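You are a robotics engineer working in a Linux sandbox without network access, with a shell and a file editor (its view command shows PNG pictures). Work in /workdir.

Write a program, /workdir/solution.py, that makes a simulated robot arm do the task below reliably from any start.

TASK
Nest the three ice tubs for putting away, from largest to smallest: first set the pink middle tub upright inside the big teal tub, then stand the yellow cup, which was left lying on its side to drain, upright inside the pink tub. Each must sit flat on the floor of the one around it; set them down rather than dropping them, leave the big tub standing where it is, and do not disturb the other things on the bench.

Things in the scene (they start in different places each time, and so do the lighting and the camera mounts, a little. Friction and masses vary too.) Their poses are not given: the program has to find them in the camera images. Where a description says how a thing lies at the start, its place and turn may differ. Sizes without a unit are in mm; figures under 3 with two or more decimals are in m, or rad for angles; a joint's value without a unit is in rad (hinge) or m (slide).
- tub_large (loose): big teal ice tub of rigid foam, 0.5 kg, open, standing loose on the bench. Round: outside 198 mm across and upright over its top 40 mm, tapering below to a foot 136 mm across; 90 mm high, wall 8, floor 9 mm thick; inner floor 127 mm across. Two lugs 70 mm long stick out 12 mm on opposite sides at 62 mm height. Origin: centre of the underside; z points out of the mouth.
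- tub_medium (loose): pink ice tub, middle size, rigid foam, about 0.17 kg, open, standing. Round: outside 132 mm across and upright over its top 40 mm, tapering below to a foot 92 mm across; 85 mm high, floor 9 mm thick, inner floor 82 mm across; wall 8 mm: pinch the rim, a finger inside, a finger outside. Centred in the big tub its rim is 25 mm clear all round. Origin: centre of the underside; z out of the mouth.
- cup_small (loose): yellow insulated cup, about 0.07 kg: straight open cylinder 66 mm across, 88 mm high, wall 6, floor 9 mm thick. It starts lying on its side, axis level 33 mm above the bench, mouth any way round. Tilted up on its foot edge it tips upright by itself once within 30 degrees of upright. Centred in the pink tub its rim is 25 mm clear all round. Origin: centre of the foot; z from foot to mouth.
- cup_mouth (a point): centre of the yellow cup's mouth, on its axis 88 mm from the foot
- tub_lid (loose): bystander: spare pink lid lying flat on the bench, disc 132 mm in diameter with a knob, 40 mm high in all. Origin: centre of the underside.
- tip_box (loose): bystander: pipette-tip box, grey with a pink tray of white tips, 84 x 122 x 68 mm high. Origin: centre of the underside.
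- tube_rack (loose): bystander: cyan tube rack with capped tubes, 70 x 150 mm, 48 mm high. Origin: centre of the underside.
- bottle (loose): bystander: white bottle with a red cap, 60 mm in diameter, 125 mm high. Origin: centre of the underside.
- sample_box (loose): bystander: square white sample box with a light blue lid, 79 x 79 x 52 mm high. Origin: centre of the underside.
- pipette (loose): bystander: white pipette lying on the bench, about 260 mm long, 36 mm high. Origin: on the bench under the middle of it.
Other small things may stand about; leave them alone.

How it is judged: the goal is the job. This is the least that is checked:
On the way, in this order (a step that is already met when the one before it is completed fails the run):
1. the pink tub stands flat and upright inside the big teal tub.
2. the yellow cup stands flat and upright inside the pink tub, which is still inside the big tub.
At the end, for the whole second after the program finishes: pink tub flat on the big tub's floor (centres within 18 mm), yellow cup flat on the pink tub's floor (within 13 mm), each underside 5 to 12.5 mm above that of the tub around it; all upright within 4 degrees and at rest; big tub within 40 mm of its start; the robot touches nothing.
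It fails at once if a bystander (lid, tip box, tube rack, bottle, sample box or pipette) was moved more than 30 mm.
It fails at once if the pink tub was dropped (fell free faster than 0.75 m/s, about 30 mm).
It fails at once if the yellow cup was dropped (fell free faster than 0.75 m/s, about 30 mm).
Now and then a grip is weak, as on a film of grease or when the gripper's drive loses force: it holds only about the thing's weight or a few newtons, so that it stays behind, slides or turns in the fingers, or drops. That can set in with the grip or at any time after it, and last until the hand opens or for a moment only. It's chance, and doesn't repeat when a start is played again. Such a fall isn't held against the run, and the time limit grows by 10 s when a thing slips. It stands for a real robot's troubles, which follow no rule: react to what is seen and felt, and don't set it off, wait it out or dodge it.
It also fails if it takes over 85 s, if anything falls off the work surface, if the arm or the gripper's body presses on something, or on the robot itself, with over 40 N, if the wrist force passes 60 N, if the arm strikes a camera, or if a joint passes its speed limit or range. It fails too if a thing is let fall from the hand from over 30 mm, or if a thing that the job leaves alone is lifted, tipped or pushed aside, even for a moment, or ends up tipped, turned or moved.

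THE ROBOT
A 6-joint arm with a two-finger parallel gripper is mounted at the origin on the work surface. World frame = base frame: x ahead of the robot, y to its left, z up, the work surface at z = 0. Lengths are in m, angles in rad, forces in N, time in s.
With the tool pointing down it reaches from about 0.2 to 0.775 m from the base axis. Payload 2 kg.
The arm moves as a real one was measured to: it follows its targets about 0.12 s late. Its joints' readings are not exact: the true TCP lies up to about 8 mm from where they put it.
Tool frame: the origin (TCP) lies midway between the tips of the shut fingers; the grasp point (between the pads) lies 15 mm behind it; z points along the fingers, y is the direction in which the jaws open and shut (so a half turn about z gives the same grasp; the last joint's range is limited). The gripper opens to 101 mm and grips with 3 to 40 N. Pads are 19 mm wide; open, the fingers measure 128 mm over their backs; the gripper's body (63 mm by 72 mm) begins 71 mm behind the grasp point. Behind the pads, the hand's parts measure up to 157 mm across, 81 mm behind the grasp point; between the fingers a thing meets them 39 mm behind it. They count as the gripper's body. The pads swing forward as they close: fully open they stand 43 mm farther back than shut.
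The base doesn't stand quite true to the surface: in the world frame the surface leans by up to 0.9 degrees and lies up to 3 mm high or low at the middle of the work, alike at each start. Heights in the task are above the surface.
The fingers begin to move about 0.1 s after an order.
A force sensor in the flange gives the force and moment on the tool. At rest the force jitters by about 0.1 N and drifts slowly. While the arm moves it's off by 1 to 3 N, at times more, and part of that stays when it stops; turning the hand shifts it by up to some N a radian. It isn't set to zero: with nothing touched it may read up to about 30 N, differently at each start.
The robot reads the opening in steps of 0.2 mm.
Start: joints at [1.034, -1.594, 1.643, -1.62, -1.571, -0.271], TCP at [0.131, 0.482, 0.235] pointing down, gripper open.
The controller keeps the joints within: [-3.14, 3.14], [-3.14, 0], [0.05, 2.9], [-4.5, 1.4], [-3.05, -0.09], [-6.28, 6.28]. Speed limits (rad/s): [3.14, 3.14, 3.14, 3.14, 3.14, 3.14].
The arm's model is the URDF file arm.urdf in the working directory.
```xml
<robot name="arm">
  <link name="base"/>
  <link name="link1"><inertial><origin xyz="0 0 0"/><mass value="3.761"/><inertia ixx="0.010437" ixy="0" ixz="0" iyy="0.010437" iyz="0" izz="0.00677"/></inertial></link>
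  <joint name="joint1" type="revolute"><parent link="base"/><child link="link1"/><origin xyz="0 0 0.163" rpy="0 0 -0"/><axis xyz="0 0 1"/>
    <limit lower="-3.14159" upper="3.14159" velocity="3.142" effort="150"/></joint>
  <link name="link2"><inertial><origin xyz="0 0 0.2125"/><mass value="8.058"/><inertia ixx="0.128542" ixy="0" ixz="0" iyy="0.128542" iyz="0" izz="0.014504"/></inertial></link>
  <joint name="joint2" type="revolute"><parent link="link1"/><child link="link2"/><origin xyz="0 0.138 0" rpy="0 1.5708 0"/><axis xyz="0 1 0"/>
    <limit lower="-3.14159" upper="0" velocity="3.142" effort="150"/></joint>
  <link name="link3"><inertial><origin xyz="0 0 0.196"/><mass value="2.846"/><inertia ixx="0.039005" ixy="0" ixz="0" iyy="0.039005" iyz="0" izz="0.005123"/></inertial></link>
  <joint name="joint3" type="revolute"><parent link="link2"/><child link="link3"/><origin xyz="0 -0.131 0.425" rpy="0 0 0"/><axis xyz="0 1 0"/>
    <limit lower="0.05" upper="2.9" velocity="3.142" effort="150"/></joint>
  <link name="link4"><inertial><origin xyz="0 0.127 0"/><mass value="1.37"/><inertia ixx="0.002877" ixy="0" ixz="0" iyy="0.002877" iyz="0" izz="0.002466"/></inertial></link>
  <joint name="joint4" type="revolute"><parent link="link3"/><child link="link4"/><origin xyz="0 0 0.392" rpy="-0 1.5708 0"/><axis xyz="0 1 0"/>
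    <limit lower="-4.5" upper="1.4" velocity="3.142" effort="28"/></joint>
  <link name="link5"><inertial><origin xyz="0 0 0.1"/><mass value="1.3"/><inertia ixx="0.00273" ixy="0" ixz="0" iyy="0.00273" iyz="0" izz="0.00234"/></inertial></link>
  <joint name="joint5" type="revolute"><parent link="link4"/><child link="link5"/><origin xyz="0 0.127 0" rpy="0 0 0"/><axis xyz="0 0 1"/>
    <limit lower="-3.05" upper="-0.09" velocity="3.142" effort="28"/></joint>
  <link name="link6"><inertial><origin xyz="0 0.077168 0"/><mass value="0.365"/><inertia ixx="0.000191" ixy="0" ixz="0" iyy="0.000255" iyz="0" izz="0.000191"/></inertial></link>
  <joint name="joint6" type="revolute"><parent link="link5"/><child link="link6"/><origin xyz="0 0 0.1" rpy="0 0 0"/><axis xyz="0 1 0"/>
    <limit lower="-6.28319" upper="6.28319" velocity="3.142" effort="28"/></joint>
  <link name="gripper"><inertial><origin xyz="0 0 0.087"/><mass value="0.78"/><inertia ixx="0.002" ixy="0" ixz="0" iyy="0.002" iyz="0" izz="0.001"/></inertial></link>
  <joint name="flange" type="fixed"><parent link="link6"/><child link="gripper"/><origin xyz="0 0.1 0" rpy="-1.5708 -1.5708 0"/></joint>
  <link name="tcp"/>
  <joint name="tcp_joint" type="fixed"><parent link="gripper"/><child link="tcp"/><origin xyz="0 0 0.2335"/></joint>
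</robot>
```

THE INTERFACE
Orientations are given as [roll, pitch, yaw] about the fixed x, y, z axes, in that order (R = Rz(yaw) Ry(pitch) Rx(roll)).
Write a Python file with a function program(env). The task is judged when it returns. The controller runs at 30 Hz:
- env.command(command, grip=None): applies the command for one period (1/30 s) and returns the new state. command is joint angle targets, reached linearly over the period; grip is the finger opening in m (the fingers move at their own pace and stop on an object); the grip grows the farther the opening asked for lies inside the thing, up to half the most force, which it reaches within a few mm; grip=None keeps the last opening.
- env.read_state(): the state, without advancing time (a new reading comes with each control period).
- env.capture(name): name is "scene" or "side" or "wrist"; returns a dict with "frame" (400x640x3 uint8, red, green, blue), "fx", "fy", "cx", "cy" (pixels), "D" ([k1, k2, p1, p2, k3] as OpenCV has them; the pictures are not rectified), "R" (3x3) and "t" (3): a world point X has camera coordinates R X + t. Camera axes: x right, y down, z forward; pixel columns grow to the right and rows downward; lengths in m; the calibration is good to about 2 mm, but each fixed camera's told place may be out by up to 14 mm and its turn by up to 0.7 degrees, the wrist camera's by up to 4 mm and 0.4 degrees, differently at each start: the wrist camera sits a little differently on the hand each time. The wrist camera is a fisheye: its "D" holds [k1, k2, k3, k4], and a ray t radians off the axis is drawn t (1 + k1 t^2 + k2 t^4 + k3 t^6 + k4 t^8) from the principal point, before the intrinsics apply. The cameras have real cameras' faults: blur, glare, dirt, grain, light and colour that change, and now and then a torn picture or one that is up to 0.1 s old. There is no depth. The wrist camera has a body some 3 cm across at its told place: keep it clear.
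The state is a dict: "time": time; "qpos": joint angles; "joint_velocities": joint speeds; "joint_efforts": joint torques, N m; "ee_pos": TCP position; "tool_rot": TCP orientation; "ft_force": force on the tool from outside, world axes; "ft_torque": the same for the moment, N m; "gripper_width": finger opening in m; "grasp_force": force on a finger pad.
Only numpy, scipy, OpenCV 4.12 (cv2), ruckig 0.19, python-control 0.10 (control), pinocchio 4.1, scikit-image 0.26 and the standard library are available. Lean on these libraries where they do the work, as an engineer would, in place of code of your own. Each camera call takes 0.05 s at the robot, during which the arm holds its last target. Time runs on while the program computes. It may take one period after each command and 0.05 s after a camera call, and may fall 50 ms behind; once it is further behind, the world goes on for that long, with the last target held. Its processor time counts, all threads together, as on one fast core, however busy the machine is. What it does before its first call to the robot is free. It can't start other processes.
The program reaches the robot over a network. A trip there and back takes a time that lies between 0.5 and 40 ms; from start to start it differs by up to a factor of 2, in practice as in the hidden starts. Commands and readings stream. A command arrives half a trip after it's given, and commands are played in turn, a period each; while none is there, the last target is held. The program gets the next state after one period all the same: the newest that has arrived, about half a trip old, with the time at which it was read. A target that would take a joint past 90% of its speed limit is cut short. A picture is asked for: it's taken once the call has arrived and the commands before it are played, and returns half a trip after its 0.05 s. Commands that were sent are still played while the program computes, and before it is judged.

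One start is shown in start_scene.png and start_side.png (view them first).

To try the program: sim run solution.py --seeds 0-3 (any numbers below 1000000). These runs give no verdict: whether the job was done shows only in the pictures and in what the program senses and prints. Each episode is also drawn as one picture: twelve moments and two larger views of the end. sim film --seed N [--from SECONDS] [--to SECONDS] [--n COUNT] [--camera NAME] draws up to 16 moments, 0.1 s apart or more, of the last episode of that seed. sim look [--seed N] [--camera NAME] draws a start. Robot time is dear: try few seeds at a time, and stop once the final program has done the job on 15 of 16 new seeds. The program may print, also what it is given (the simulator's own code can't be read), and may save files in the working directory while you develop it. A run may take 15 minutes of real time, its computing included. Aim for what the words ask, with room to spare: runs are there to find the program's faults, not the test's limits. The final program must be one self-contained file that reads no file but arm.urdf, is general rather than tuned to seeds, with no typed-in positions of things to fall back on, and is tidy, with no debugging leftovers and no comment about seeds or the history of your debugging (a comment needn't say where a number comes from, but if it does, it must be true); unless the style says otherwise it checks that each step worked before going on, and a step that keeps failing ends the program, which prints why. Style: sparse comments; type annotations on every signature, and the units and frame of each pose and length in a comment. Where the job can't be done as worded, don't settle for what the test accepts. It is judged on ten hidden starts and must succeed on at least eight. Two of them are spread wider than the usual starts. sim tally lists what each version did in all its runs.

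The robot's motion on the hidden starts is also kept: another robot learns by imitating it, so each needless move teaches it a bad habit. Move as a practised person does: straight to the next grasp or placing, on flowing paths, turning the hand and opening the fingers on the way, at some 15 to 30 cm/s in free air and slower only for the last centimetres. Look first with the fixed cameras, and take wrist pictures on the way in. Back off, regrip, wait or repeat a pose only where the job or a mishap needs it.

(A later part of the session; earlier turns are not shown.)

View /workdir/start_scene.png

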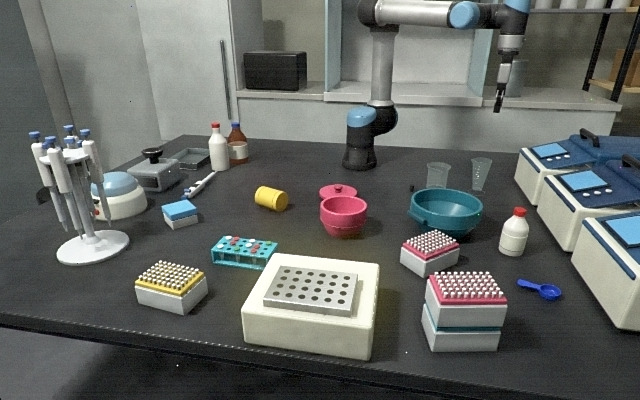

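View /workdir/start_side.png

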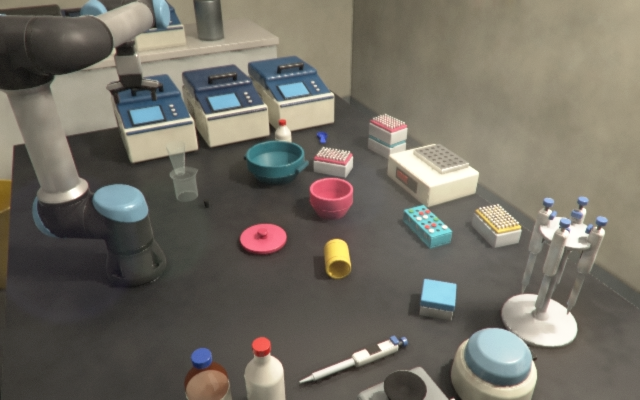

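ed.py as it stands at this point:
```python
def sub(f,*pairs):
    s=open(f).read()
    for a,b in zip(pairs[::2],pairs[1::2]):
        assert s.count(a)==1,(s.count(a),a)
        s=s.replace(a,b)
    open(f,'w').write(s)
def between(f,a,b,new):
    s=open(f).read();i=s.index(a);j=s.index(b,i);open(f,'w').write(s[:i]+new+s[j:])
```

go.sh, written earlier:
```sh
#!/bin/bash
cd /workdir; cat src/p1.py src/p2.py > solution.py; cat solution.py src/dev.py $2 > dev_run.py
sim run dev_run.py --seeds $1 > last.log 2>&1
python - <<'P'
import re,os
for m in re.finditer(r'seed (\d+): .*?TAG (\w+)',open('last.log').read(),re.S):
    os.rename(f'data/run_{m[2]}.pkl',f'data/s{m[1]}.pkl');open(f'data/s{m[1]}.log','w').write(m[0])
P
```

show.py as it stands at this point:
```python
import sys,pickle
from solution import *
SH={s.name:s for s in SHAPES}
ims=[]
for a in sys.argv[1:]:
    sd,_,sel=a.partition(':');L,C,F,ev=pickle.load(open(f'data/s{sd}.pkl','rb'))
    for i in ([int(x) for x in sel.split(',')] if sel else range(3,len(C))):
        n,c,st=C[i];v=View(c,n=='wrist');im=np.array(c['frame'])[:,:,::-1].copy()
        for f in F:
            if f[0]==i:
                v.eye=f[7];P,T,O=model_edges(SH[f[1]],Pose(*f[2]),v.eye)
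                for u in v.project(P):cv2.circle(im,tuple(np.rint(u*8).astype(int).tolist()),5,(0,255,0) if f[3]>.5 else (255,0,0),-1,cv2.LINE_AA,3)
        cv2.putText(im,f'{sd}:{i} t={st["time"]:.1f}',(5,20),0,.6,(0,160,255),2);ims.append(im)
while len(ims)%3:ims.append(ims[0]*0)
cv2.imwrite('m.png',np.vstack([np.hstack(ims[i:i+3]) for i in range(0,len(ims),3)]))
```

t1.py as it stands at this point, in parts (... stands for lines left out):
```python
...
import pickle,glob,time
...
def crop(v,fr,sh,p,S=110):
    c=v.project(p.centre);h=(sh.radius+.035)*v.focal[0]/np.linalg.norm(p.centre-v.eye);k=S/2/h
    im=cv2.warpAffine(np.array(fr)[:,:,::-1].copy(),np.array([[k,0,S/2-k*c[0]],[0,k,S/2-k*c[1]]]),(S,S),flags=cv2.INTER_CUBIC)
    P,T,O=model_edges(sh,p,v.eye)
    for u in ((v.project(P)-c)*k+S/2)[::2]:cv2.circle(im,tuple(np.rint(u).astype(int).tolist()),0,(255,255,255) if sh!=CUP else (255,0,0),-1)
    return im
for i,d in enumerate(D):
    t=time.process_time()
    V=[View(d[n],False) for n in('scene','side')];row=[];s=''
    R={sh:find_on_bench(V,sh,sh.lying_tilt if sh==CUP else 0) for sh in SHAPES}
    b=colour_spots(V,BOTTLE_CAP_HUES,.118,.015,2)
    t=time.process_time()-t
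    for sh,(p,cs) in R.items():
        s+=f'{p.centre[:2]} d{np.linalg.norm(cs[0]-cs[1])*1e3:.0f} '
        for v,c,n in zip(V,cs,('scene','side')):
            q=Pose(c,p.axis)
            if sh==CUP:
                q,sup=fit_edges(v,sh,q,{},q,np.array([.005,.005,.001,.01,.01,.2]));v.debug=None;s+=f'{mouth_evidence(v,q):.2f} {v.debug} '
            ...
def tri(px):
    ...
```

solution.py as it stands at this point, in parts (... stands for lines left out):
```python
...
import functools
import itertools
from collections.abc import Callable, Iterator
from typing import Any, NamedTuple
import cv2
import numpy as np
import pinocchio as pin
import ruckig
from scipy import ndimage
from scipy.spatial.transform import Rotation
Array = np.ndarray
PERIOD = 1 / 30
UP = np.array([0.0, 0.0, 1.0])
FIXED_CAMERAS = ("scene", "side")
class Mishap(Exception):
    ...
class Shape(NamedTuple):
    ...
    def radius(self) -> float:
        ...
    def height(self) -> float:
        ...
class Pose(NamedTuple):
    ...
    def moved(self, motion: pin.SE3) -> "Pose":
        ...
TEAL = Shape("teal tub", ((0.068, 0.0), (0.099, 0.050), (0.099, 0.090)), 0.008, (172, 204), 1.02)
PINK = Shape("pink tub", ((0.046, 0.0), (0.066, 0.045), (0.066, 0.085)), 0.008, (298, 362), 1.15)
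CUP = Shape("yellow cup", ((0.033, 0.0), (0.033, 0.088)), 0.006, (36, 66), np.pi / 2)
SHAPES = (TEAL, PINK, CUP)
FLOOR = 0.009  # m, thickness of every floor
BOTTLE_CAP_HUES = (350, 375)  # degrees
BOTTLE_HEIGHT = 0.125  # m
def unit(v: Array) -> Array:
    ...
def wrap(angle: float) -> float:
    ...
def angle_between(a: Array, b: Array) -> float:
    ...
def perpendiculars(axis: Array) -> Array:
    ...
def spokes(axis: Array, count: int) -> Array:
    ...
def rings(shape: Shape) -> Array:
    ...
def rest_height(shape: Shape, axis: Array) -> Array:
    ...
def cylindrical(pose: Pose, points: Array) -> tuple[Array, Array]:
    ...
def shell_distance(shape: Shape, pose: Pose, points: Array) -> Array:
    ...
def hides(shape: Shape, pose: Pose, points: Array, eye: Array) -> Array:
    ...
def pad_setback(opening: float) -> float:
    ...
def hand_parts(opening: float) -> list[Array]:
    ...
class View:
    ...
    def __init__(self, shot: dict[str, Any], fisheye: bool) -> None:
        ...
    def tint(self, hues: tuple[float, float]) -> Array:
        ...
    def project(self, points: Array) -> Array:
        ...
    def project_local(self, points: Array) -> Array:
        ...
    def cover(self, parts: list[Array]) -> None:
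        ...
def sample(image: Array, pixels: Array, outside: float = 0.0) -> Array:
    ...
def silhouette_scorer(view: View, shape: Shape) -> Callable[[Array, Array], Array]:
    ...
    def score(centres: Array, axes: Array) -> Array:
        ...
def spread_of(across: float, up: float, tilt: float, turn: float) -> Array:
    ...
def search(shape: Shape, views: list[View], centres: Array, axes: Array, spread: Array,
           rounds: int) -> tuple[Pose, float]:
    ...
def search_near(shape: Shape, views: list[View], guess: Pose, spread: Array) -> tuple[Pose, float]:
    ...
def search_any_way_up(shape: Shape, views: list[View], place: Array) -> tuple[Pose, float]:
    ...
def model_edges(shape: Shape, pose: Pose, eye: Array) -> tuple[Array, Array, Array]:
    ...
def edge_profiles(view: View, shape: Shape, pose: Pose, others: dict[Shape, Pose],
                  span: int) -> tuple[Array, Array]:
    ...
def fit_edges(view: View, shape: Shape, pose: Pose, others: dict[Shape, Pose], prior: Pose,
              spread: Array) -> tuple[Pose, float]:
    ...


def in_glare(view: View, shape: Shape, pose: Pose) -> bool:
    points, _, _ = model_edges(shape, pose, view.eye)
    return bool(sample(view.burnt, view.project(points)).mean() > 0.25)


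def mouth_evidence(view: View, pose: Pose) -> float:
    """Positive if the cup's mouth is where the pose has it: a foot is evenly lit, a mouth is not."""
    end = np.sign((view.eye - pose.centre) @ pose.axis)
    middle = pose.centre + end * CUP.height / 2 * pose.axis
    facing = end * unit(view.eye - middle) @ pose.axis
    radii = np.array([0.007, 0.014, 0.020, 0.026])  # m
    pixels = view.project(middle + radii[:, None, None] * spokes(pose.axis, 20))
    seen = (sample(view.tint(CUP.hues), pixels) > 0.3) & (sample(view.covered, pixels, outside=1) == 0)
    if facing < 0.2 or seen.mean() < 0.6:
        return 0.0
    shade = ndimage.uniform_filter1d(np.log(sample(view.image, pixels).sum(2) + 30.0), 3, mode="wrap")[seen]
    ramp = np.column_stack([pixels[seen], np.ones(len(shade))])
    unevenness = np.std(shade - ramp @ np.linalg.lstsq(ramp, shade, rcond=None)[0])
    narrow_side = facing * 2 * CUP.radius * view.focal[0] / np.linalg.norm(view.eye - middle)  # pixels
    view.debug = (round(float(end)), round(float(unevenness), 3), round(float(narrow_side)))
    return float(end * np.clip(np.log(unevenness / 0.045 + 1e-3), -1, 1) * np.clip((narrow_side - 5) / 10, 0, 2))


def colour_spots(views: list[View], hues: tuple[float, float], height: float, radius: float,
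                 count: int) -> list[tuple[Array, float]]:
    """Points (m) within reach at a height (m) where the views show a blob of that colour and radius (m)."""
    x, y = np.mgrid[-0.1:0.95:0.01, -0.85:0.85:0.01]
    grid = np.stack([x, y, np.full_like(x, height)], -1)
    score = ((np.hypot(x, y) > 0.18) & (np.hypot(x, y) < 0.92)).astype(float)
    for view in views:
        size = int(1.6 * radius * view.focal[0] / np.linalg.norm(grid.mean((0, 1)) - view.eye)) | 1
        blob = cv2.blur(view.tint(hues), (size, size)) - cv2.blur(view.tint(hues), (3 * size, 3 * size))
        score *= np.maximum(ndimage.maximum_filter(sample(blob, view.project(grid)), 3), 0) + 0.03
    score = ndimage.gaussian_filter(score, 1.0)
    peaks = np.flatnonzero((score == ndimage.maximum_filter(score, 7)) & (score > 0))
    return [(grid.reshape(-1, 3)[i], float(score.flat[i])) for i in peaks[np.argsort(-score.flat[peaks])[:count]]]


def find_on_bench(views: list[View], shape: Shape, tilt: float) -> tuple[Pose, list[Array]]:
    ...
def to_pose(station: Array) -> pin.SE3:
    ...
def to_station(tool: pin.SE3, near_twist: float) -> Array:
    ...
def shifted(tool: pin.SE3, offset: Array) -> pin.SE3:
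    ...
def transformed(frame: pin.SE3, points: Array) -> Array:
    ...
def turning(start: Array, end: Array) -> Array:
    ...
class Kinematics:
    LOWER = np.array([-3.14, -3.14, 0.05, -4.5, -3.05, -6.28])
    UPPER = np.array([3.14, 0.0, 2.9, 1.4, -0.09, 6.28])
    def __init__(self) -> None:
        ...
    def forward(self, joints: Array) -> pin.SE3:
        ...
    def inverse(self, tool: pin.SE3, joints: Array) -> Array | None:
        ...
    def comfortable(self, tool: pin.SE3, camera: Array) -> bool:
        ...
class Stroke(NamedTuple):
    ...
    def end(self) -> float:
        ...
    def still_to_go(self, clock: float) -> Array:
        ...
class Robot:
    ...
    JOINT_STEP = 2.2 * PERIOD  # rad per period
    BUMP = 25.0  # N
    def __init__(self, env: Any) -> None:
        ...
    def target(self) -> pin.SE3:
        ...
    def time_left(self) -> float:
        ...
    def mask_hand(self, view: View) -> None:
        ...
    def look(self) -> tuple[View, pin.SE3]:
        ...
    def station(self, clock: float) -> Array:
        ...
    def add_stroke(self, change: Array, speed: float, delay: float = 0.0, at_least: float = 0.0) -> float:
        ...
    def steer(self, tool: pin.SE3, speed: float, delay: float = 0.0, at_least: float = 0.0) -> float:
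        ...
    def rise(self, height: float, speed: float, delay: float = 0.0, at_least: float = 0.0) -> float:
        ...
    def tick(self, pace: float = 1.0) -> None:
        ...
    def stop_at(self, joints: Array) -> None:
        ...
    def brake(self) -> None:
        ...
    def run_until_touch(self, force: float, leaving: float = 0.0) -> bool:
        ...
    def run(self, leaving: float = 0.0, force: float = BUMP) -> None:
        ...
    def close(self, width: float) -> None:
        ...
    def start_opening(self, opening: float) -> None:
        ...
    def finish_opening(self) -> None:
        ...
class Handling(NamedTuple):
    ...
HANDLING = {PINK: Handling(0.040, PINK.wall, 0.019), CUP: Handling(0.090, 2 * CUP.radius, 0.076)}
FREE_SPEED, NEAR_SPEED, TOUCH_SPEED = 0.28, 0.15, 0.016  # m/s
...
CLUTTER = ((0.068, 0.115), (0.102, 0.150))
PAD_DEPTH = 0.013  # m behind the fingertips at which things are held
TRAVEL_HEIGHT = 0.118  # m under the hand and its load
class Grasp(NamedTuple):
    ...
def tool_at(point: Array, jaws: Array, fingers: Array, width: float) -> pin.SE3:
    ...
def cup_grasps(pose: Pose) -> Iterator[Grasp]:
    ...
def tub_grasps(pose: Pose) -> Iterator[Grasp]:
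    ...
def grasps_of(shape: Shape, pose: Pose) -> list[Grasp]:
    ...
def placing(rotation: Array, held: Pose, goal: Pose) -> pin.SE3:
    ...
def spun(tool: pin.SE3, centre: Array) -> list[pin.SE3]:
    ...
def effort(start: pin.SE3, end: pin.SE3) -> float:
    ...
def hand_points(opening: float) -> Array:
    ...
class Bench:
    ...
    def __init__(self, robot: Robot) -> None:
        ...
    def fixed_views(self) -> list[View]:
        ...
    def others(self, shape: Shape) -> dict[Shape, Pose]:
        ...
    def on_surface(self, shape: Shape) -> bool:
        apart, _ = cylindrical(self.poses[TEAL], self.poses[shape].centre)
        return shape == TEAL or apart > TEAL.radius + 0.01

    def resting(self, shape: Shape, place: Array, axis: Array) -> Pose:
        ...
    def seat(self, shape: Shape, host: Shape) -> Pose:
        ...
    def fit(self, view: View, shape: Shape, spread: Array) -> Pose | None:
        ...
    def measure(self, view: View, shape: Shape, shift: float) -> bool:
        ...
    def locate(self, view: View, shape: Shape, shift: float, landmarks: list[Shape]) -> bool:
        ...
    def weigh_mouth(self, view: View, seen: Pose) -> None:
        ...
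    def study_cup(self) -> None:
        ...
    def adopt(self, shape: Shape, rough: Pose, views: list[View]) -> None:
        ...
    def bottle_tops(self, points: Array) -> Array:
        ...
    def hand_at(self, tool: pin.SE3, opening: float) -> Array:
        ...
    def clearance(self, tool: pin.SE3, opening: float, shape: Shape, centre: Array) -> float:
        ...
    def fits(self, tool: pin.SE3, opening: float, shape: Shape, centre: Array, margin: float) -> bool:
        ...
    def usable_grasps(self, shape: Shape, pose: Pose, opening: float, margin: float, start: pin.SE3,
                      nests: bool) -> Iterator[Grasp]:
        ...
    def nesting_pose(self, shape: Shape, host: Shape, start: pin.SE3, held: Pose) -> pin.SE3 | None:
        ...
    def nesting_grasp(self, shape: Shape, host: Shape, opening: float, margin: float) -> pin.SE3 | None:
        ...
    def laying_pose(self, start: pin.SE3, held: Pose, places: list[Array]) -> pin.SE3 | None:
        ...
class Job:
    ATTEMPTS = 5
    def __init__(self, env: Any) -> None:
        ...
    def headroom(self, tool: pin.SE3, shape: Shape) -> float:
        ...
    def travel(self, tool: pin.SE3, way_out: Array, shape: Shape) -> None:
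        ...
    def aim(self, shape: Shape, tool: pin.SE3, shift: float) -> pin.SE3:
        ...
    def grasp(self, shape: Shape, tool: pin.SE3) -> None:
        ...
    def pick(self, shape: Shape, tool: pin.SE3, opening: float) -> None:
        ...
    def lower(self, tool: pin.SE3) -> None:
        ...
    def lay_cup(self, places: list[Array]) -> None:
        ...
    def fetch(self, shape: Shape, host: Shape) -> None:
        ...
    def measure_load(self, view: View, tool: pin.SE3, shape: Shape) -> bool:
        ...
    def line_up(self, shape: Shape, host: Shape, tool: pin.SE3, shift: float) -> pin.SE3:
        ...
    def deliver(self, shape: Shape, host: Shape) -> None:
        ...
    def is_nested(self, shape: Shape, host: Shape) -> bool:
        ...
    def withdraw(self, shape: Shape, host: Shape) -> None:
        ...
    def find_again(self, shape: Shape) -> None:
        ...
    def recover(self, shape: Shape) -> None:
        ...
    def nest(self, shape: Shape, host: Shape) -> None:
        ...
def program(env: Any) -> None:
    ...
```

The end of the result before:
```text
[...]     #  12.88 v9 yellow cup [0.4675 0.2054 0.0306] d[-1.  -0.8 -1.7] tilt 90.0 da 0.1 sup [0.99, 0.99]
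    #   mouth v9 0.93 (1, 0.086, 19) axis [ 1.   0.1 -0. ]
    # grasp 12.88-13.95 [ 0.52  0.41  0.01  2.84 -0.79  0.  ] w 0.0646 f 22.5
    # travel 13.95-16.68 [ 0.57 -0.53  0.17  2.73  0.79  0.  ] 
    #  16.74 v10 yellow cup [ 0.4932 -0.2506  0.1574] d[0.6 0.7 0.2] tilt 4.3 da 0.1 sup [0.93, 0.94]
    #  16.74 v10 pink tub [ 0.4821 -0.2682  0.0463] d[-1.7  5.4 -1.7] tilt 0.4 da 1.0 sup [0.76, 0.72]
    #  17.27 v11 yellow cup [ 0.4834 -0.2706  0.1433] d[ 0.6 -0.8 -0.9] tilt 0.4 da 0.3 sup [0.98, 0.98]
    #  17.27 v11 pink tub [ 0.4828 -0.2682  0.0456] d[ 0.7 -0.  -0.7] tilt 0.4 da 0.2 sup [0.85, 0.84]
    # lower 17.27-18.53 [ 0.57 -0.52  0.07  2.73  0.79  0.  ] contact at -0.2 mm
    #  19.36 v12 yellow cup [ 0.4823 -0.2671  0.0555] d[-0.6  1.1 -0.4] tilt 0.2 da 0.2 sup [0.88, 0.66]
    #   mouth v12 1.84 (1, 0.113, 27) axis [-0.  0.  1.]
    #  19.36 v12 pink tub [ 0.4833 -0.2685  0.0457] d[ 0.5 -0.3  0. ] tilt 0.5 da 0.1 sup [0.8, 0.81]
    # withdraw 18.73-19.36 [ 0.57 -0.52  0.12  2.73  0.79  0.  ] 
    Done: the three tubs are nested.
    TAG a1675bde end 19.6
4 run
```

```bash
cd /workdir; cat > mouths.py <<'E'
import sys,pickle
from solution import *
ims=[]
for sd in sys.argv[1:]:
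    L,C,F,ev=pickle.load(open(f'data/s{sd}.pkl','rb'))
    tg=min([e[0] for e in ev if e[1]=='grasp' and e[2]=='yellow cup']+[99])
    FF=[f for f in F if f[1]=='yellow cup' and f[3]>.45 and C[f[0]][2]['time']<=tg+.01]
    for i,n,p,q,pr,a,oth,eye in FF:
        v=View(C[i][1],C[i][0]=='wrist');p=Pose(p[0],p[1]*np.sign(p[1]@FF[-1][2][1]));v.debug=None;e=mouth_evidence(v,p)
        end=np.sign((v.eye-p.centre)@p.axis);m=p.centre+end*.044*p.axis
        if end*unit(v.eye-m)@p.axis<.2:continue
        c=v.project(m);S=130;k=S/2/(.045*v.focal[0]/np.linalg.norm(m-v.eye)*(1.25 if v.fisheye else 1))
        im=cv2.warpAffine(np.array(C[i][1]['frame'])[:,:,::-1].copy(),np.array([[k,0,S/2-k*c[0]],[0,k,S/2-k*c[1]]]),(S,S),flags=cv2.INTER_CUBIC)
        cv2.putText(im,f'{sd}:{i} {"M" if end>0 else "F"} {e:.2f}',(2,12),0,.42,(0,255,0) if e>=0 else (0,0,255),1);ims.append(im)
while len(ims)%12:ims.append(ims[0]*0)
cv2.imwrite('m.png',np.vstack([np.hstack(ims[i:i+12]) for i in range(0,len(ims),12)]))
E
python mouths.py 1 2 3 4 5 2>&1
```

View /workdir/m.png

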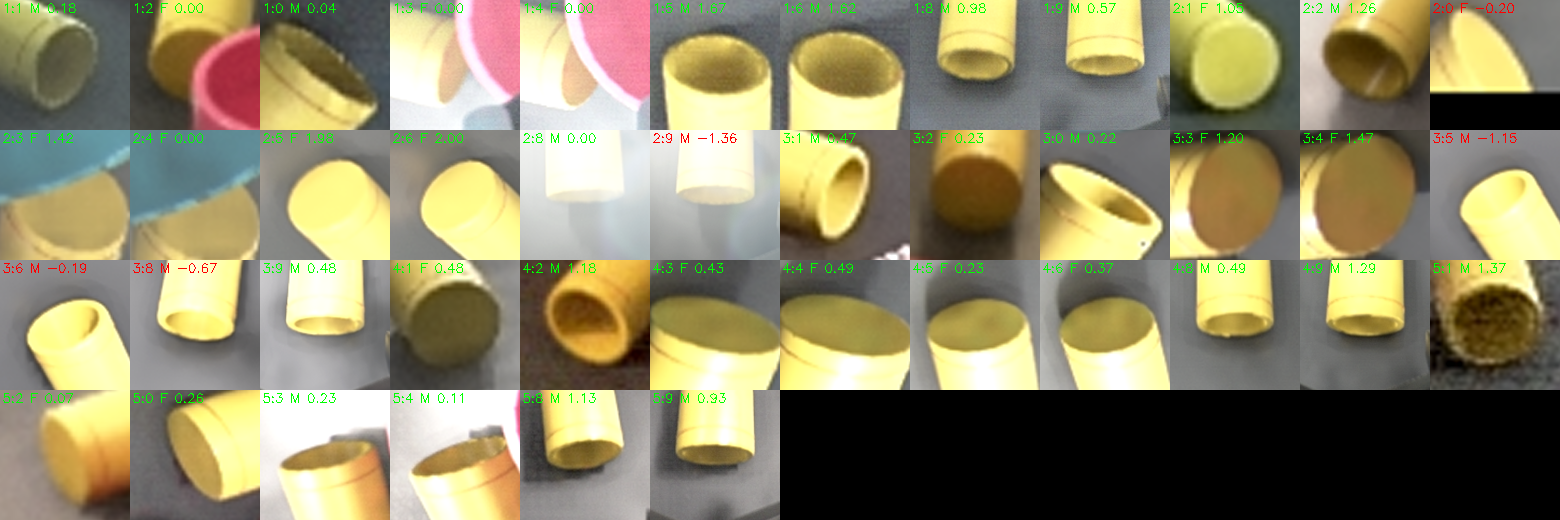

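```bash
cd /workdir; cat > groove.py <<'E'
import sys,pickle
from solution import *
import matplotlib;matplotlib.use('Agg');import matplotlib.pyplot as P
f,ax=P.subplots(2,1,figsize=(12,8))
for sd in sys.argv[1:]:
    L,C,F,ev=pickle.load(open(f'data/s{sd}.pkl','rb'))
    tg=min([e[0] for e in ev if e[1]=='grasp' and e[2]=='yellow cup']+[99])
    FF=[f for f in F if f[1]=='yellow cup' and f[3]>.45 and C[f[0]][2]['time']<=tg+.01]
    for i,n,p,q,pr,a,oth,eye in FF:
        v=View(C[i][1],C[i][0]=='wrist');p=Pose(p[0],p[1]*np.sign(p[1]@FF[-1][2][1]))
        s=v.eye-p.centre;t=unit(s-(s@p.axis)*p.axis);R=Rotation.from_rotvec(np.linspace(-.9,.9,15)[:,None]*p.axis).apply(t)
        z=np.arange(-44,45)/1e3
        px=v.project(p.centre+z[:,None,None]*p.axis+.033*R)
        pr=sample(v.image,px).sum(2).mean(1);ax[int(v.fisheye)].plot(z*1e3,pr/np.median(pr),lw=.7)
for a in ax:a.set_ylim(.85,1.08);a.grid()
P.savefig('m.png')
E
python groove.py 1 2 3 4 5 2>&1
```

View /workdir/m.png

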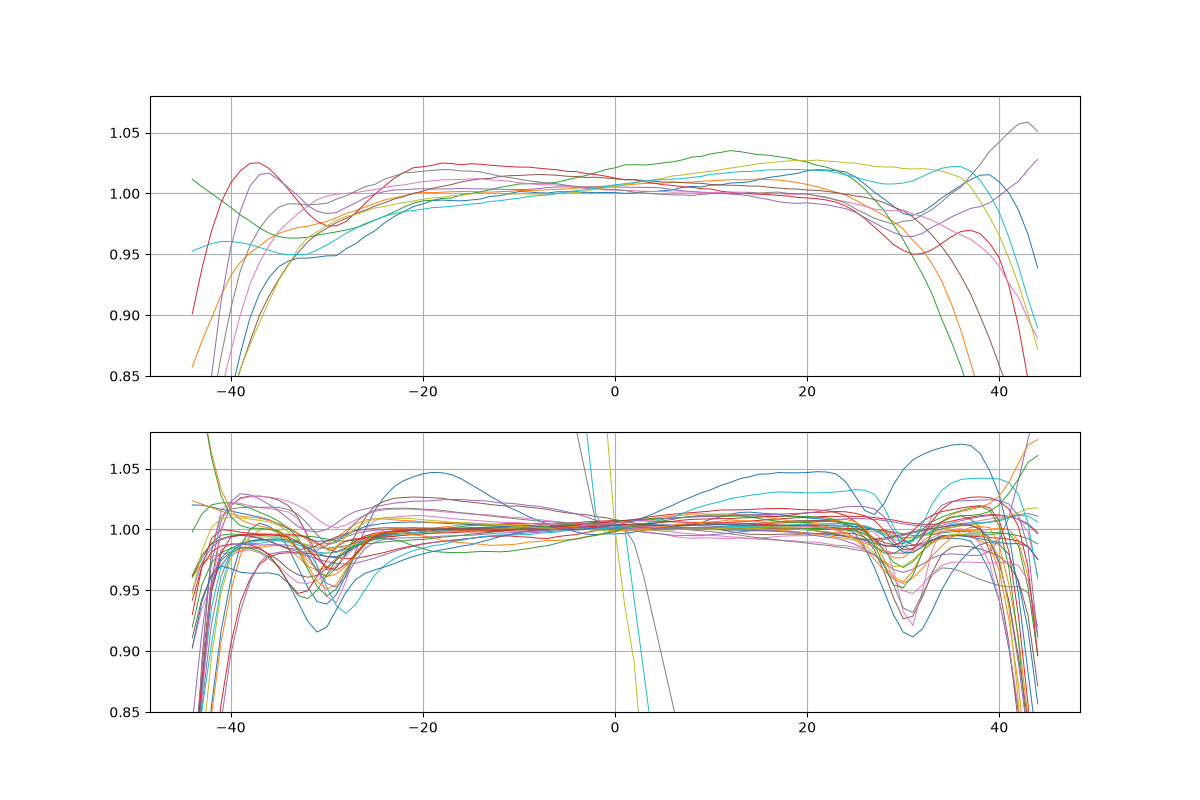

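```bash
cd /workdir; python - <<'E' 2>&1
from ed import *
between('src/p1.py',"def mouth_evidence","def colour_spots",'''def mouth_evidence(view: View, pose: Pose) -> float:
    """Positive if the cup's mouth is where the pose has it: a foot is evenly shaded, a mouth is not."""
    end = np.sign((view.eye - pose.centre) @ pose.axis)
    middle = pose.centre + end * CUP.height / 2 * pose.axis
    border = view.project(middle + CUP.radius * spokes(pose.axis, 32))
    rays = border - border.mean(0)
    border_normals = unit(np.roll(border, 1, 0) - np.roll(border, -1, 0))[:, ::-1] * [1, -1]
    depths = np.abs((rays * border_normals).sum(1))  # pixels from the middle to the border
    shares = np.linspace(0.2, 0.92, 10)[:, None]
    pixels = border.mean(0) + shares[..., None] * rays
    seen = (sample(view.tint(CUP.hues), pixels) > 0.3) & (sample(view.covered, pixels, outside=1) == 0)
    if depths.min() < 4 or seen.mean() < 0.8:
        return 0.0
    seen = ndimage.minimum_filter(seen, 3, mode=("nearest", "wrap")) & ((1 - shares) * depths > 2.0)
    if seen.sum() < 40:
        return 0.0
    colours = ndimage.uniform_filter1d(sample(view.image, pixels).astype(float), 3, axis=1, mode="wrap")[seen]
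    shade = np.log((colours + 15) / (280 - colours)).mean(1)
    ramp = np.column_stack([pixels[seen], np.ones(len(shade))])
    unevenness = np.std(shade - ramp @ np.linalg.lstsq(ramp, shade, rcond=None)[0])
    washed_out = np.interp(np.median(colours[:, 0]), [215, 245], [0, 0.75])
    view.debug = (round(float(end)), round(float(unevenness), 3), round(float(depths.min())))
    return float(end * np.clip(np.log(unevenness / 0.055 + 1e-3), washed_out - 1, 1) * min((depths.min() - 3) / 5, 2))


''')
sub('t1.py',"np.array([.005,.005,.001,.01,.01,.2])","np.diag([.005,.005,.001,.01,.01,.2])")
sub('mouths.py','{e:.2f}','{e:.1f} {v.debug and v.debug[1]}',"0,.42","0,.38")
E
cat src/p1.py src/p2.py > solution.py; python t1.py 2>&1 | sed 's/\[(array.*//; s/ \[.*\] d[0-9]*//' | paste - <(echo MF FM FF M- FM MF F- F- FF FM -M MF MF -F FM FM MM MM FF M- -M FF FM FM | tr ' ' '\n'); python mouths.py 1 2 3 4 5 2>&1
```

View /workdir/m.png

```text
0 -0.42 (-1, 0.21, 5) -0.31 (1, 0.043, 9)  0.246 	MF
1 -0.17 (1, 0.047, 8) -1.23 (-1, 0.201, 9)  0.284 	FM
2 -0.12 (1, 0.035, 4) 0.00 None  0.255 	FF
3 0.04 (1, 0.057, 8) 0.00 None  0.444 	M-
4 -0.48 (1, 0.037, 9) -1.07 (-1, 0.331, 8)  0.331 	FM
5 1.32 (1, 0.183, 10) 0.00 None  0.477 	MF
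6 -1.25 (1, 0.02, 9) 0.00 None  0.295 	F-
7 0.08 (1, 0.058, 10) 0.00 None  0.671 	F-
8 0.00 None -0.54 (1, 0.025, 6)  0.215 	FF
9 -0.26 (1, 0.038, 6) -1.04 (-1, 0.13, 9)  0.356 	FM
10 0.00 None 0.90 (1, 0.134, 8)  0.291 	-M
11 -0.54 (-1, 0.16, 6) -0.72 (1, 0.03, 9)  0.196 	MF
12 1.08 (1, 0.114, 10) 0.00 None  0.334 	MF
13 0.00 None -0.17 (1, 0.046, 8)  0.262 	-F
14 -0.02 (1, 0.054, 7) -0.79 (-1, 0.107, 9)  0.261 	FM
15 0.00 (1, 0.055, 10) -0.26 (-1, 0.094, 5)  0.311 	FM
16 -0.60 (-1, 0.168, 6) 0.00 None  0.240 	MM
17 -0.14 (1, 0.046, 7) 0.00 None  0.235 	MM
18 1.07 (1, 0.14, 9) -0.19 (1, 0.037, 5)  0.299 	FF
19 0.93 (1, 0.336, 8) 0.00 None  0.378 	M-
20 0.00 None -1.06 (-1, 0.34, 8)  0.258 	-M
21 -0.77 (1, 0.013, 7) -0.19 (1, 0.037, 5)  0.785 	FF
22 -0.17 (1, 0.049, 10) 0.00 None  0.666 	FM
23 0.30 (-1, 0.03, 6) 1.23 (1, 0.246, 9)  0.470 	FM
[0.218 0.298 0.071] [0.229 0.442 0.101]
```

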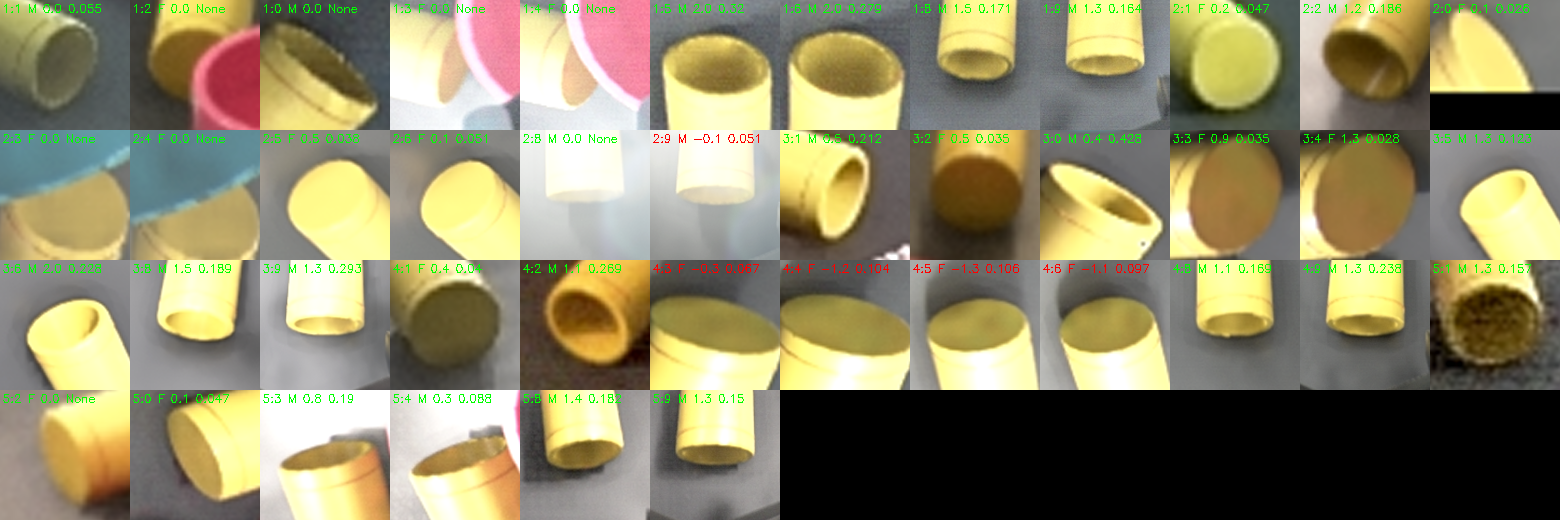

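```bash
cd /workdir; python - <<'E' 2>&1
from ed import *
sub('src/p1.py',"((1 - shares) * depths > 2.0)","((1 - shares) * depths > (3.2 if view.fisheye else 2.0))",
"np.std(shade - ramp @ np.linalg.lstsq(ramp, shade, rcond=None)[0])","np.abs(shade - ramp @ np.linalg.lstsq(ramp, shade, rcond=None)[0]).mean()",
"unevenness / 0.055","unevenness / 0.05")
E
cat > brief.sh <<'E'
grep -v 'drawn\|printed\|^$\|TAG' last.log | awk '/mouth v/{if($0!~/None/){m=m" "$3":"$4$5$6};next} /sup \[/{ if(match($0,/sup \[.*\]/)){n=split(substr($0,RSTART+5,RLENGTH-6),a,",");b=0;for(i=1;i<=n;i++)if(a[i]+0>b)b=a[i]+0; if(b<0.6&&b>0.0)print};next} /# travel|# withdraw/{next} {if(m){print "     mouth"m;m=""};sub(/\(forces.*limit\)/,"");print}'
E
./go.sh 6-13; bash brief.sh
```

```text
seed 6: ran (21.48 s, 0.24 s of it while the program computed)
  peaks : {'wrist_N': 16.4, 'joint_speed': 0.24}
    # grasp 3.48-4.61 [ 0.5  -0.01  0.06  0.01 -0.    0.  ] w 0.0078 f 18.6
    # lower 6.97-8.03 [ 0.56 -0.47  0.07 -0.05  0.03 -0.  ] contact at 3.6 mm
     mouth v1:-0.07(1,0.048, v0:2.00(1,0.176, v3:0.23(-1,0.042, v5:0.29(-1,0.032, v6:-0.08(-1,0.058, v8:0.73(1,0.106, v9:0.88(1,0.1,
    # grasp 12.80-13.87 [ 0.63  0.62  0.01 -0.97 -0.79 -0.  ] w 0.0644 f 25.7
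    # lower 17.85-19.15 [ 0.55 -0.56  0.07 -0.84  0.79  0.  ] contact at -0.6 mm
     mouth v12:2.00(1,0.343,
    Done: the three tubs are nested.
seed 7: ran (20.42 s, 0.31 s of it while the program computed)
  peaks : {'wrist_N': 11.52, 'joint_speed': 0.55}
    # grasp 2.28-3.42 [ 0.55  0.67  0.05  0.11 -0.   -0.  ] w 0.0084 f 18.0
    # lower 7.47-8.59 [ 0.68 -0.51  0.07  0.25  0.01  0.01] contact at 3.5 mm
     mouth v1:-1.26(1,0.017, v0:1.61(1,0.119, v3:2.00(1,0.218, v4:2.00(1,0.176, v5:0.19(-1,0.035, v6:0.20(-1,0.039, v8:1.30(1,0.134, v9:0.37(1,0.066,
    # grasp 12.40-13.47 [ 0.64  0.03  0.01 -0.41 -0.79 -0.  ] w 0.0646 f 26.6
    # lower 16.72-18.08 [ 0.67 -0.39  0.07 -1.29  0.8  -0.  ] contact at -1.8 mm
     mouth v12:1.89(1,0.274,
    Done: the three tubs are nested.
seed 8: ran (21.02 s, 0.18 s of it while the program computed)
  peaks : {'wrist_N': 12.82, 'joint_speed': 0.61}
    # grasp 4.72-5.85 [ 0.43 -0.8   0.05  0.01 -0.   -0.  ] w 0.0074 f 18.0
    # lower 8.68-9.88 [ 0.55 -0.11  0.07  0.11  0.01  0.01] contact at 1.5 mm
     mouth v2:0.66(-1,0.02, v0:-0.48(1,0.039, v3:1.33(-1,0.026, v4:0.63(-1,0.036, v8:-0.08(1,0.041, v9:-0.09(1,0.043,
    # grasp 13.32-14.38 [ 0.46  0.42  0.01 -1.59 -0.7   0.  ] w 0.0644 f 24.5
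    # lower 17.54-18.68 [ 0.54  0.05  0.07 -1.48  0.89  0.  ] contact at 1.9 mm
     mouth v12:1.30(1,0.254,
    Done: the three tubs are nested.
seed 9: ran (19.25 s, 0.25 s of it while the program computed)
  peaks : {'wrist_N': 11.95, 'joint_speed': 0.58}
    # grasp 2.15-3.28 [ 0.44  0.69  0.05  0.1  -0.    0.  ] w 0.0078 f 17.1
    # lower 6.98-8.18 [ 0.58 -0.52  0.07 -0.    0.01 -0.01] contact at 1.4 mm
     mouth v1:-0.39(1,0.026, v2:0.61(1,0.082, v0:0.03(-1,0.045, v3:0.57(-1,0.029, v4:0.34(-1,0.039, v8:0.97(1,0.1,
    # grasp 11.51-12.57 [ 0.59 -0.02  0.01  1.06 -0.79  0.  ] w 0.0644 f 25.1
    # lower 15.74-16.91 [ 0.57 -0.66  0.07  1.17  0.79  0.  ] contact at 1.5 mm
     mouth v12:2.00(1,0.33,
    Done: the three tubs are nested.
seed 10: ran (13.17 s, 0.29 s of it while the program computed)
  peaks : {'wrist_N': 9.28, 'joint_speed': 0.47}
    # grasp 2.35-3.48 [ 0.56  0.71  0.05  0.08 -0.    0.  ] w 0.0076 f 16.8
    # lower 6.74-8.01 [ 0.48 -0.27  0.06  0.01  0.01 -0.01] contact at 0.5 mm
     mouth v1:-0.49(-1,0.125, v2:1.02(-1,0.021, v0:0.45(1,0.1, v3:1.47(1,0.104, v4:2.00(1,0.16, v8:0.89(1,0.224, v9:1.36(1,0.225,
    # grasp 10.79-11.86 [ 0.64 -0.18  0.    1.36 -0.   -0.  ] w 0.0646 f 23.1
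    Traceback (most recent call last):
      File "/workdir/dev_run.py", line 1176, in program
        try:_program(E)
            ~~~~~~~~^^^
      File "/workdir/dev_run.py", line 1128, in program
        job.nest(CUP, PINK)
        ~~~~~~~~^^^^^^^^^^^
      File "/workdir/dev_run.py", line 1114, in nest
        self.fetch(shape, host)
        ~~~~~~~~~~^^^^^^^^^^^^^
      File "/workdir/dev_run.py", line 1001, in fetch
        self.lay_cup([bench.poses[CUP].centre] * free + bench.vacated)
                     ~~~~~~~~~~~~~~~~~~~~~~~~~~^~~~~~
    TypeError: can't multiply sequence by non-int of type 'numpy.bool'
    
seed 11: ran (21.85 s, 0.28 s of it while the program computed)
  peaks : {'wrist_N': 12.48, 'joint_speed': 0.56}
    # grasp 5.30-6.40 [ 0.6  -0.8   0.05  0.01 -0.   -0.  ] w 0.0090 f 17.2
    # lower 9.54-10.78 [ 0.45  0.04  0.06 -0.04  0.01  0.01] contact at 0.9 mm
     mouth v2:0.98(1,0.132, v0:0.22(-1,0.034, v5:2.00(1,0.248, v6:2.00(1,0.212, v8:1.53(1,0.165, v9:1.25(1,0.133,
    # grasp 13.99-15.09 [ 0.55  0.73  0.01  0.73 -0.79 -0.  ] w 0.0646 f 26.4
    # lower 18.23-19.53 [0.45 0.14 0.07 0.8  0.81 0.  ] contact at -1.0 mm
     mouth v12:2.00(1,0.295,
    Done: the three tubs are nested.
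seed 12: ran (13.86 s, 0.15 s of it while the program computed)
  peaks : {'wrist_N': 6.13, 'joint_speed': 0.17}
    # grasp 2.42-3.52 [ 0.64  0.71  0.06  0.07 -0.    0.  ] w 0.0088 f 16.9
    # lower 7.38-8.54 [ 0.65 -0.33  0.07  0.07  0.01 -0.01] contact at 1.8 mm
     mouth v1:0.79(1,0.085, v0:1.51(-1,0.014, v3:0.37(-1,0.022, v4:0.22(-1,0.023, v8:0.48(1,0.198, v9:1.16(1,0.234,
    # grasp 11.48-12.55 [ 0.67  0.09  0.01 -0.2  -0.    0.  ] w 0.0644 f 24.7
    Traceback (most recent call last):
      File "/workdir/dev_run.py", line 1176, in program
        try:_program(E)
            ~~~~~~~~^^^
      File "/workdir/dev_run.py", line 1128, in program
        job.nest(CUP, PINK)
        ~~~~~~~~^^^^^^^^^^^
      File "/workdir/dev_run.py", line 1114, in nest
        self.fetch(shape, host)
        ~~~~~~~~~~^^^^^^^^^^^^^
      File "/workdir/dev_run.py", line 1001, in fetch
        self.lay_cup([bench.poses[CUP].centre] * free + bench.vacated)
                     ~~~~~~~~~~~~~~~~~~~~~~~~~~^~~~~~
    TypeError: can't multiply sequence by non-int of type 'numpy.bool'
    
seed 13: ran (13.37 s, 0.25 s of it while the program computed)
  peaks : {'wrist_N': 2.96, 'joint_speed': 0.35}
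    # grasp 2.88-4.02 [ 0.48  0.28  0.05  0.11 -0.   -0.  ] w 0.0078 f 19.2
    # lower 6.74-7.88 [ 0.5  -0.43  0.06  0.03  0.02  0.01] contact at 2.5 mm
     mouth v2:-0.64(1,0.026, v3:0.42(1,0.091, v6:2.00(-1,0.018, v9:1.15(1,0.126,
    # grasp 10.99-12.06 [ 0.57  0.17  0.01  1.39 -0.    0.  ] w 0.0644 f 23.3
    Traceback (most recent call last):
      File "/workdir/dev_run.py", line 1176, in program
        try:_program(E)
            ~~~~~~~~^^^
      File "/workdir/dev_run.py", line 1128, in program
        job.nest(CUP, PINK)
        ~~~~~~~~^^^^^^^^^^^
      File "/workdir/dev_run.py", line 1114, in nest
        self.fetch(shape, host)
        ~~~~~~~~~~^^^^^^^^^^^^^
      File "/workdir/dev_run.py", line 1001, in fetch
        self.lay_cup([bench.poses[CUP].centre] * free + bench.vacated)
                     ~~~~~~~~~~~~~~~~~~~~~~~~~~^~~~~~
    TypeError: can't multiply sequence by non-int of type 'numpy.bool'
    
8 run
```

```bash
cd /workdir; python -c "
from ed import *
sub('src/p2.py','return shape == TEAL or apart > TEAL.radius + 0.01','return shape == TEAL or bool(apart > TEAL.radius + 0.01)','[bench.poses[CUP].centre] * free + bench.vacated','([bench.poses[CUP].centre] if free else []) + bench.vacated')"
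cat src/p1.py src/p2.py > solution.py
cat > why.py <<'E'
import sys,pickle
from solution import *
np.set_printoptions(precision=3,suppress=True,linewidth=200)
SH={s.name:s for s in SHAPES}
for sd in sys.argv[1:]:
    L,C,F,ev=pickle.load(open(f'data/s{sd}.pkl','rb'))
    class E:
        def read_state(s):return C[0][2]
        def capture(s,n):return next(c[1] for c in C if c[0]==n)
    j=Job(E());b=j.bench
    f=[f for f in F if f[1]=='yellow cup' and f[0]==9][0];b.poses={SH[k]:Pose(*v) for k,v in f[6].items()};b.poses[CUP]=p=Pose(*f[2])
    print(sd,p,b.poses[TEAL].centre,b.bottles)
    for g in grasps_of(CUP,p):
        if g.nests:
            s=to_station(g.tool,0);k=j.robot.kinematics
            print(s[3:5],round(b.clearance(g.tool,.09,CUP,p.centre),3),[k.inverse(shifted(g.tool,h*UP),np.array([s[1]-.3,-1.5,1.8,-1.85,-1.57,-s[3]])) for h in (0,.1)],k.comfortable(g.tool,j.robot.mount.translation),b.nesting_pose(CUP,PINK,g.tool,p.moved(g.tool.inverse())) is not None)
E
python why.py 10 12 13 2>&1
cat > tr.py <<'E'
import sys,pickle,numpy as np
import matplotlib;matplotlib.use('Agg');import matplotlib.pyplot as P
n=len(sys.argv)-1;f,a=P.subplots(3*n,1,figsize=(16,5.5*n))
for k,sd in enumerate(sys.argv[1:]):
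    L,C,F,ev=pickle.load(open(f'data/s{sd}.pkl','rb'));g=lambda k:np.array([s[k] for q,_,s in L]);t=g('time');p=g('ee_pos')
    a[3*k].plot(t[1:],np.linalg.norm(np.diff(p,axis=0),axis=1)/np.diff(t),t,p[:,2]);a[3*k].set_title(sd)
    a[3*k+1].plot(t,g('ft_force')-g('ft_force')[0]);a[3*k+2].plot(t,g('grasp_force'),t,g('gripper_width')*500)
    for c in C:a[3*k].axvline(c[2]['time'],c='k',lw=.4)
for x in a:x.grid()
P.tight_layout();P.savefig('m.png')
E
python tr.py 6 9 2>&1
```

View /workdir/m.png

```text
10 Pose(centre=array([ 0.631, -0.117,  0.029]), axis=array([0.384, 0.923, 0.   ])) [ 0.449 -0.183  0.04 ] [array([0.63 , 0.46 , 0.118]), array([ 0.08 , -0.5  ,  0.118]), array([ 0.16 , -0.48 ,  0.118])]
[-1.796 -0.785] 0.012 [array([-0.034, -0.828,  1.353, -1.756, -2.294,  2.06 ]), array([-0.034, -0.928,  1.249, -1.552, -2.294,  2.06 ])] False True
[-1.793 -0.873] 0.001 [array([-0.011, -0.787,  1.311, -1.676, -2.361,  2.131]), array([-0.011, -0.889,  1.214, -1.477, -2.361,  2.131])] False True
[-1.798 -0.698] 0.025 [array([-0.06 , -0.867,  1.391, -1.826, -2.223,  1.996]), array([-0.06 , -0.966,  1.281, -1.617, -2.223,  1.996])] False False
[-1.801 -0.611] 0.033 [array([-0.088, -0.904,  1.427, -1.885, -2.15 ,  1.938]), array([-0.088, -1.001,  1.311, -1.673, -2.15 ,  1.938])] True False
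[1.346 0.785] -0.046 [array([-0.034, -0.828,  1.353, -1.756, -2.294, -1.082]), array([-0.034, -0.928,  1.249, -1.552, -2.294, -1.082])] True True
[1.348 0.873] -0.061 [array([-0.011, -0.787,  1.311, -1.676, -2.361, -1.011]), array([-0.011, -0.889,  1.214, -1.477, -2.361, -1.011])] True True
[1.343 0.698] -0.031 [array([-0.06 , -0.867,  1.391, -1.826, -2.223, -1.145]), array([-0.06 , -0.966,  1.281, -1.617, -2.223, -1.145])] True True
[1.34  0.611] -0.017 [array([-0.088, -0.904,  1.427, -1.885, -2.149, -1.203]), array([-0.088, -1.001,  1.311, -1.673, -2.149, -1.203])] True True
12 Pose(centre=array([0.665, 0.06 , 0.033]), axis=array([ 0.994, -0.11 ,  0.   ])) [ 0.604 -0.274  0.045] [array([ 0.16 , -0.49 ,  0.118]), array([0.69 , 0.5  , 0.118]), array([ 0.07 , -0.51 ,  0.118])]
[ 2.944 -0.785] 0.015 [None, None] False True
[ 2.944 -0.872] 0.005 [None, None] False True
[ 2.945 -0.698] 0.029 [None, None] False False
[ 2.945 -0.611] 0.037 [array([-0.112, -0.444,  0.452, -0.969, -1.572, -3.143]), None] False False
[-0.197  0.785] -0.042 [None, None] False True
[-0.198  0.872] -0.057 [None, None] False True
[-0.197  0.698] -0.028 [None, None] False True
[-0.196  0.611] -0.013 [array([-0.112, -0.444,  0.452, -0.969, -1.572, -0.001]), None] False True
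13 Pose(centre=array([0.561, 0.097, 0.032]), axis=array([0.007, 1.   , 0.   ])) [ 0.485 -0.155  0.043] [array([0.65 , 0.47 , 0.118]), array([ 0.04 , -0.51 ,  0.118]), array([ 0.16 , -0.5  ,  0.118])]
[-1.765 -0.785] 0.014 [array([ 0.341, -0.981,  1.623, -1.885, -2.297,  2.045]), array([ 0.341, -1.1  ,  1.523, -1.665, -2.297,  2.045])] False True
[-1.762 -0.872] 0.003 [array([ 0.367, -0.939,  1.589, -1.81 , -2.364,  2.119]), array([ 0.367, -1.061,  1.495, -1.595, -2.364,  2.119])] False True
[-1.768 -0.698] 0.028 [array([ 0.312, -1.02 ,  1.656, -1.95 , -2.227,  1.978]), array([ 0.312, -1.138,  1.548, -1.724, -2.227,  1.978])] False False
[-1.771 -0.61 ] 0.035 [array([ 0.279, -1.057,  1.686, -2.004, -2.153,  1.916]), array([ 0.279, -1.173,  1.572, -1.774, -2.153,  1.916])] True False
[1.377 0.785] -0.044 [array([ 0.341, -0.981,  1.623, -1.885, -2.297, -1.097]), array([ 0.341, -1.1  ,  1.523, -1.665, -2.297, -1.097])] True True
[1.379 0.872] -0.059 [array([ 0.367, -0.939,  1.589, -1.81 , -2.364, -1.023]), array([ 0.367, -1.061,  1.495, -1.595, -2.364, -1.023])] True True
[1.374 0.698] -0.029 [array([ 0.312, -1.02 ,  1.656, -1.95 , -2.227, -1.164]), array([ 0.312, -1.138,  1.548, -1.724, -2.227, -1.164])] True True
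[1.37 0.61] -0.015 [array([ 0.279, -1.057,  1.686, -2.004, -2.153, -1.225]), array([ 0.279, -1.173,  1.572, -1.774, -2.153, -1.225])] True True
```

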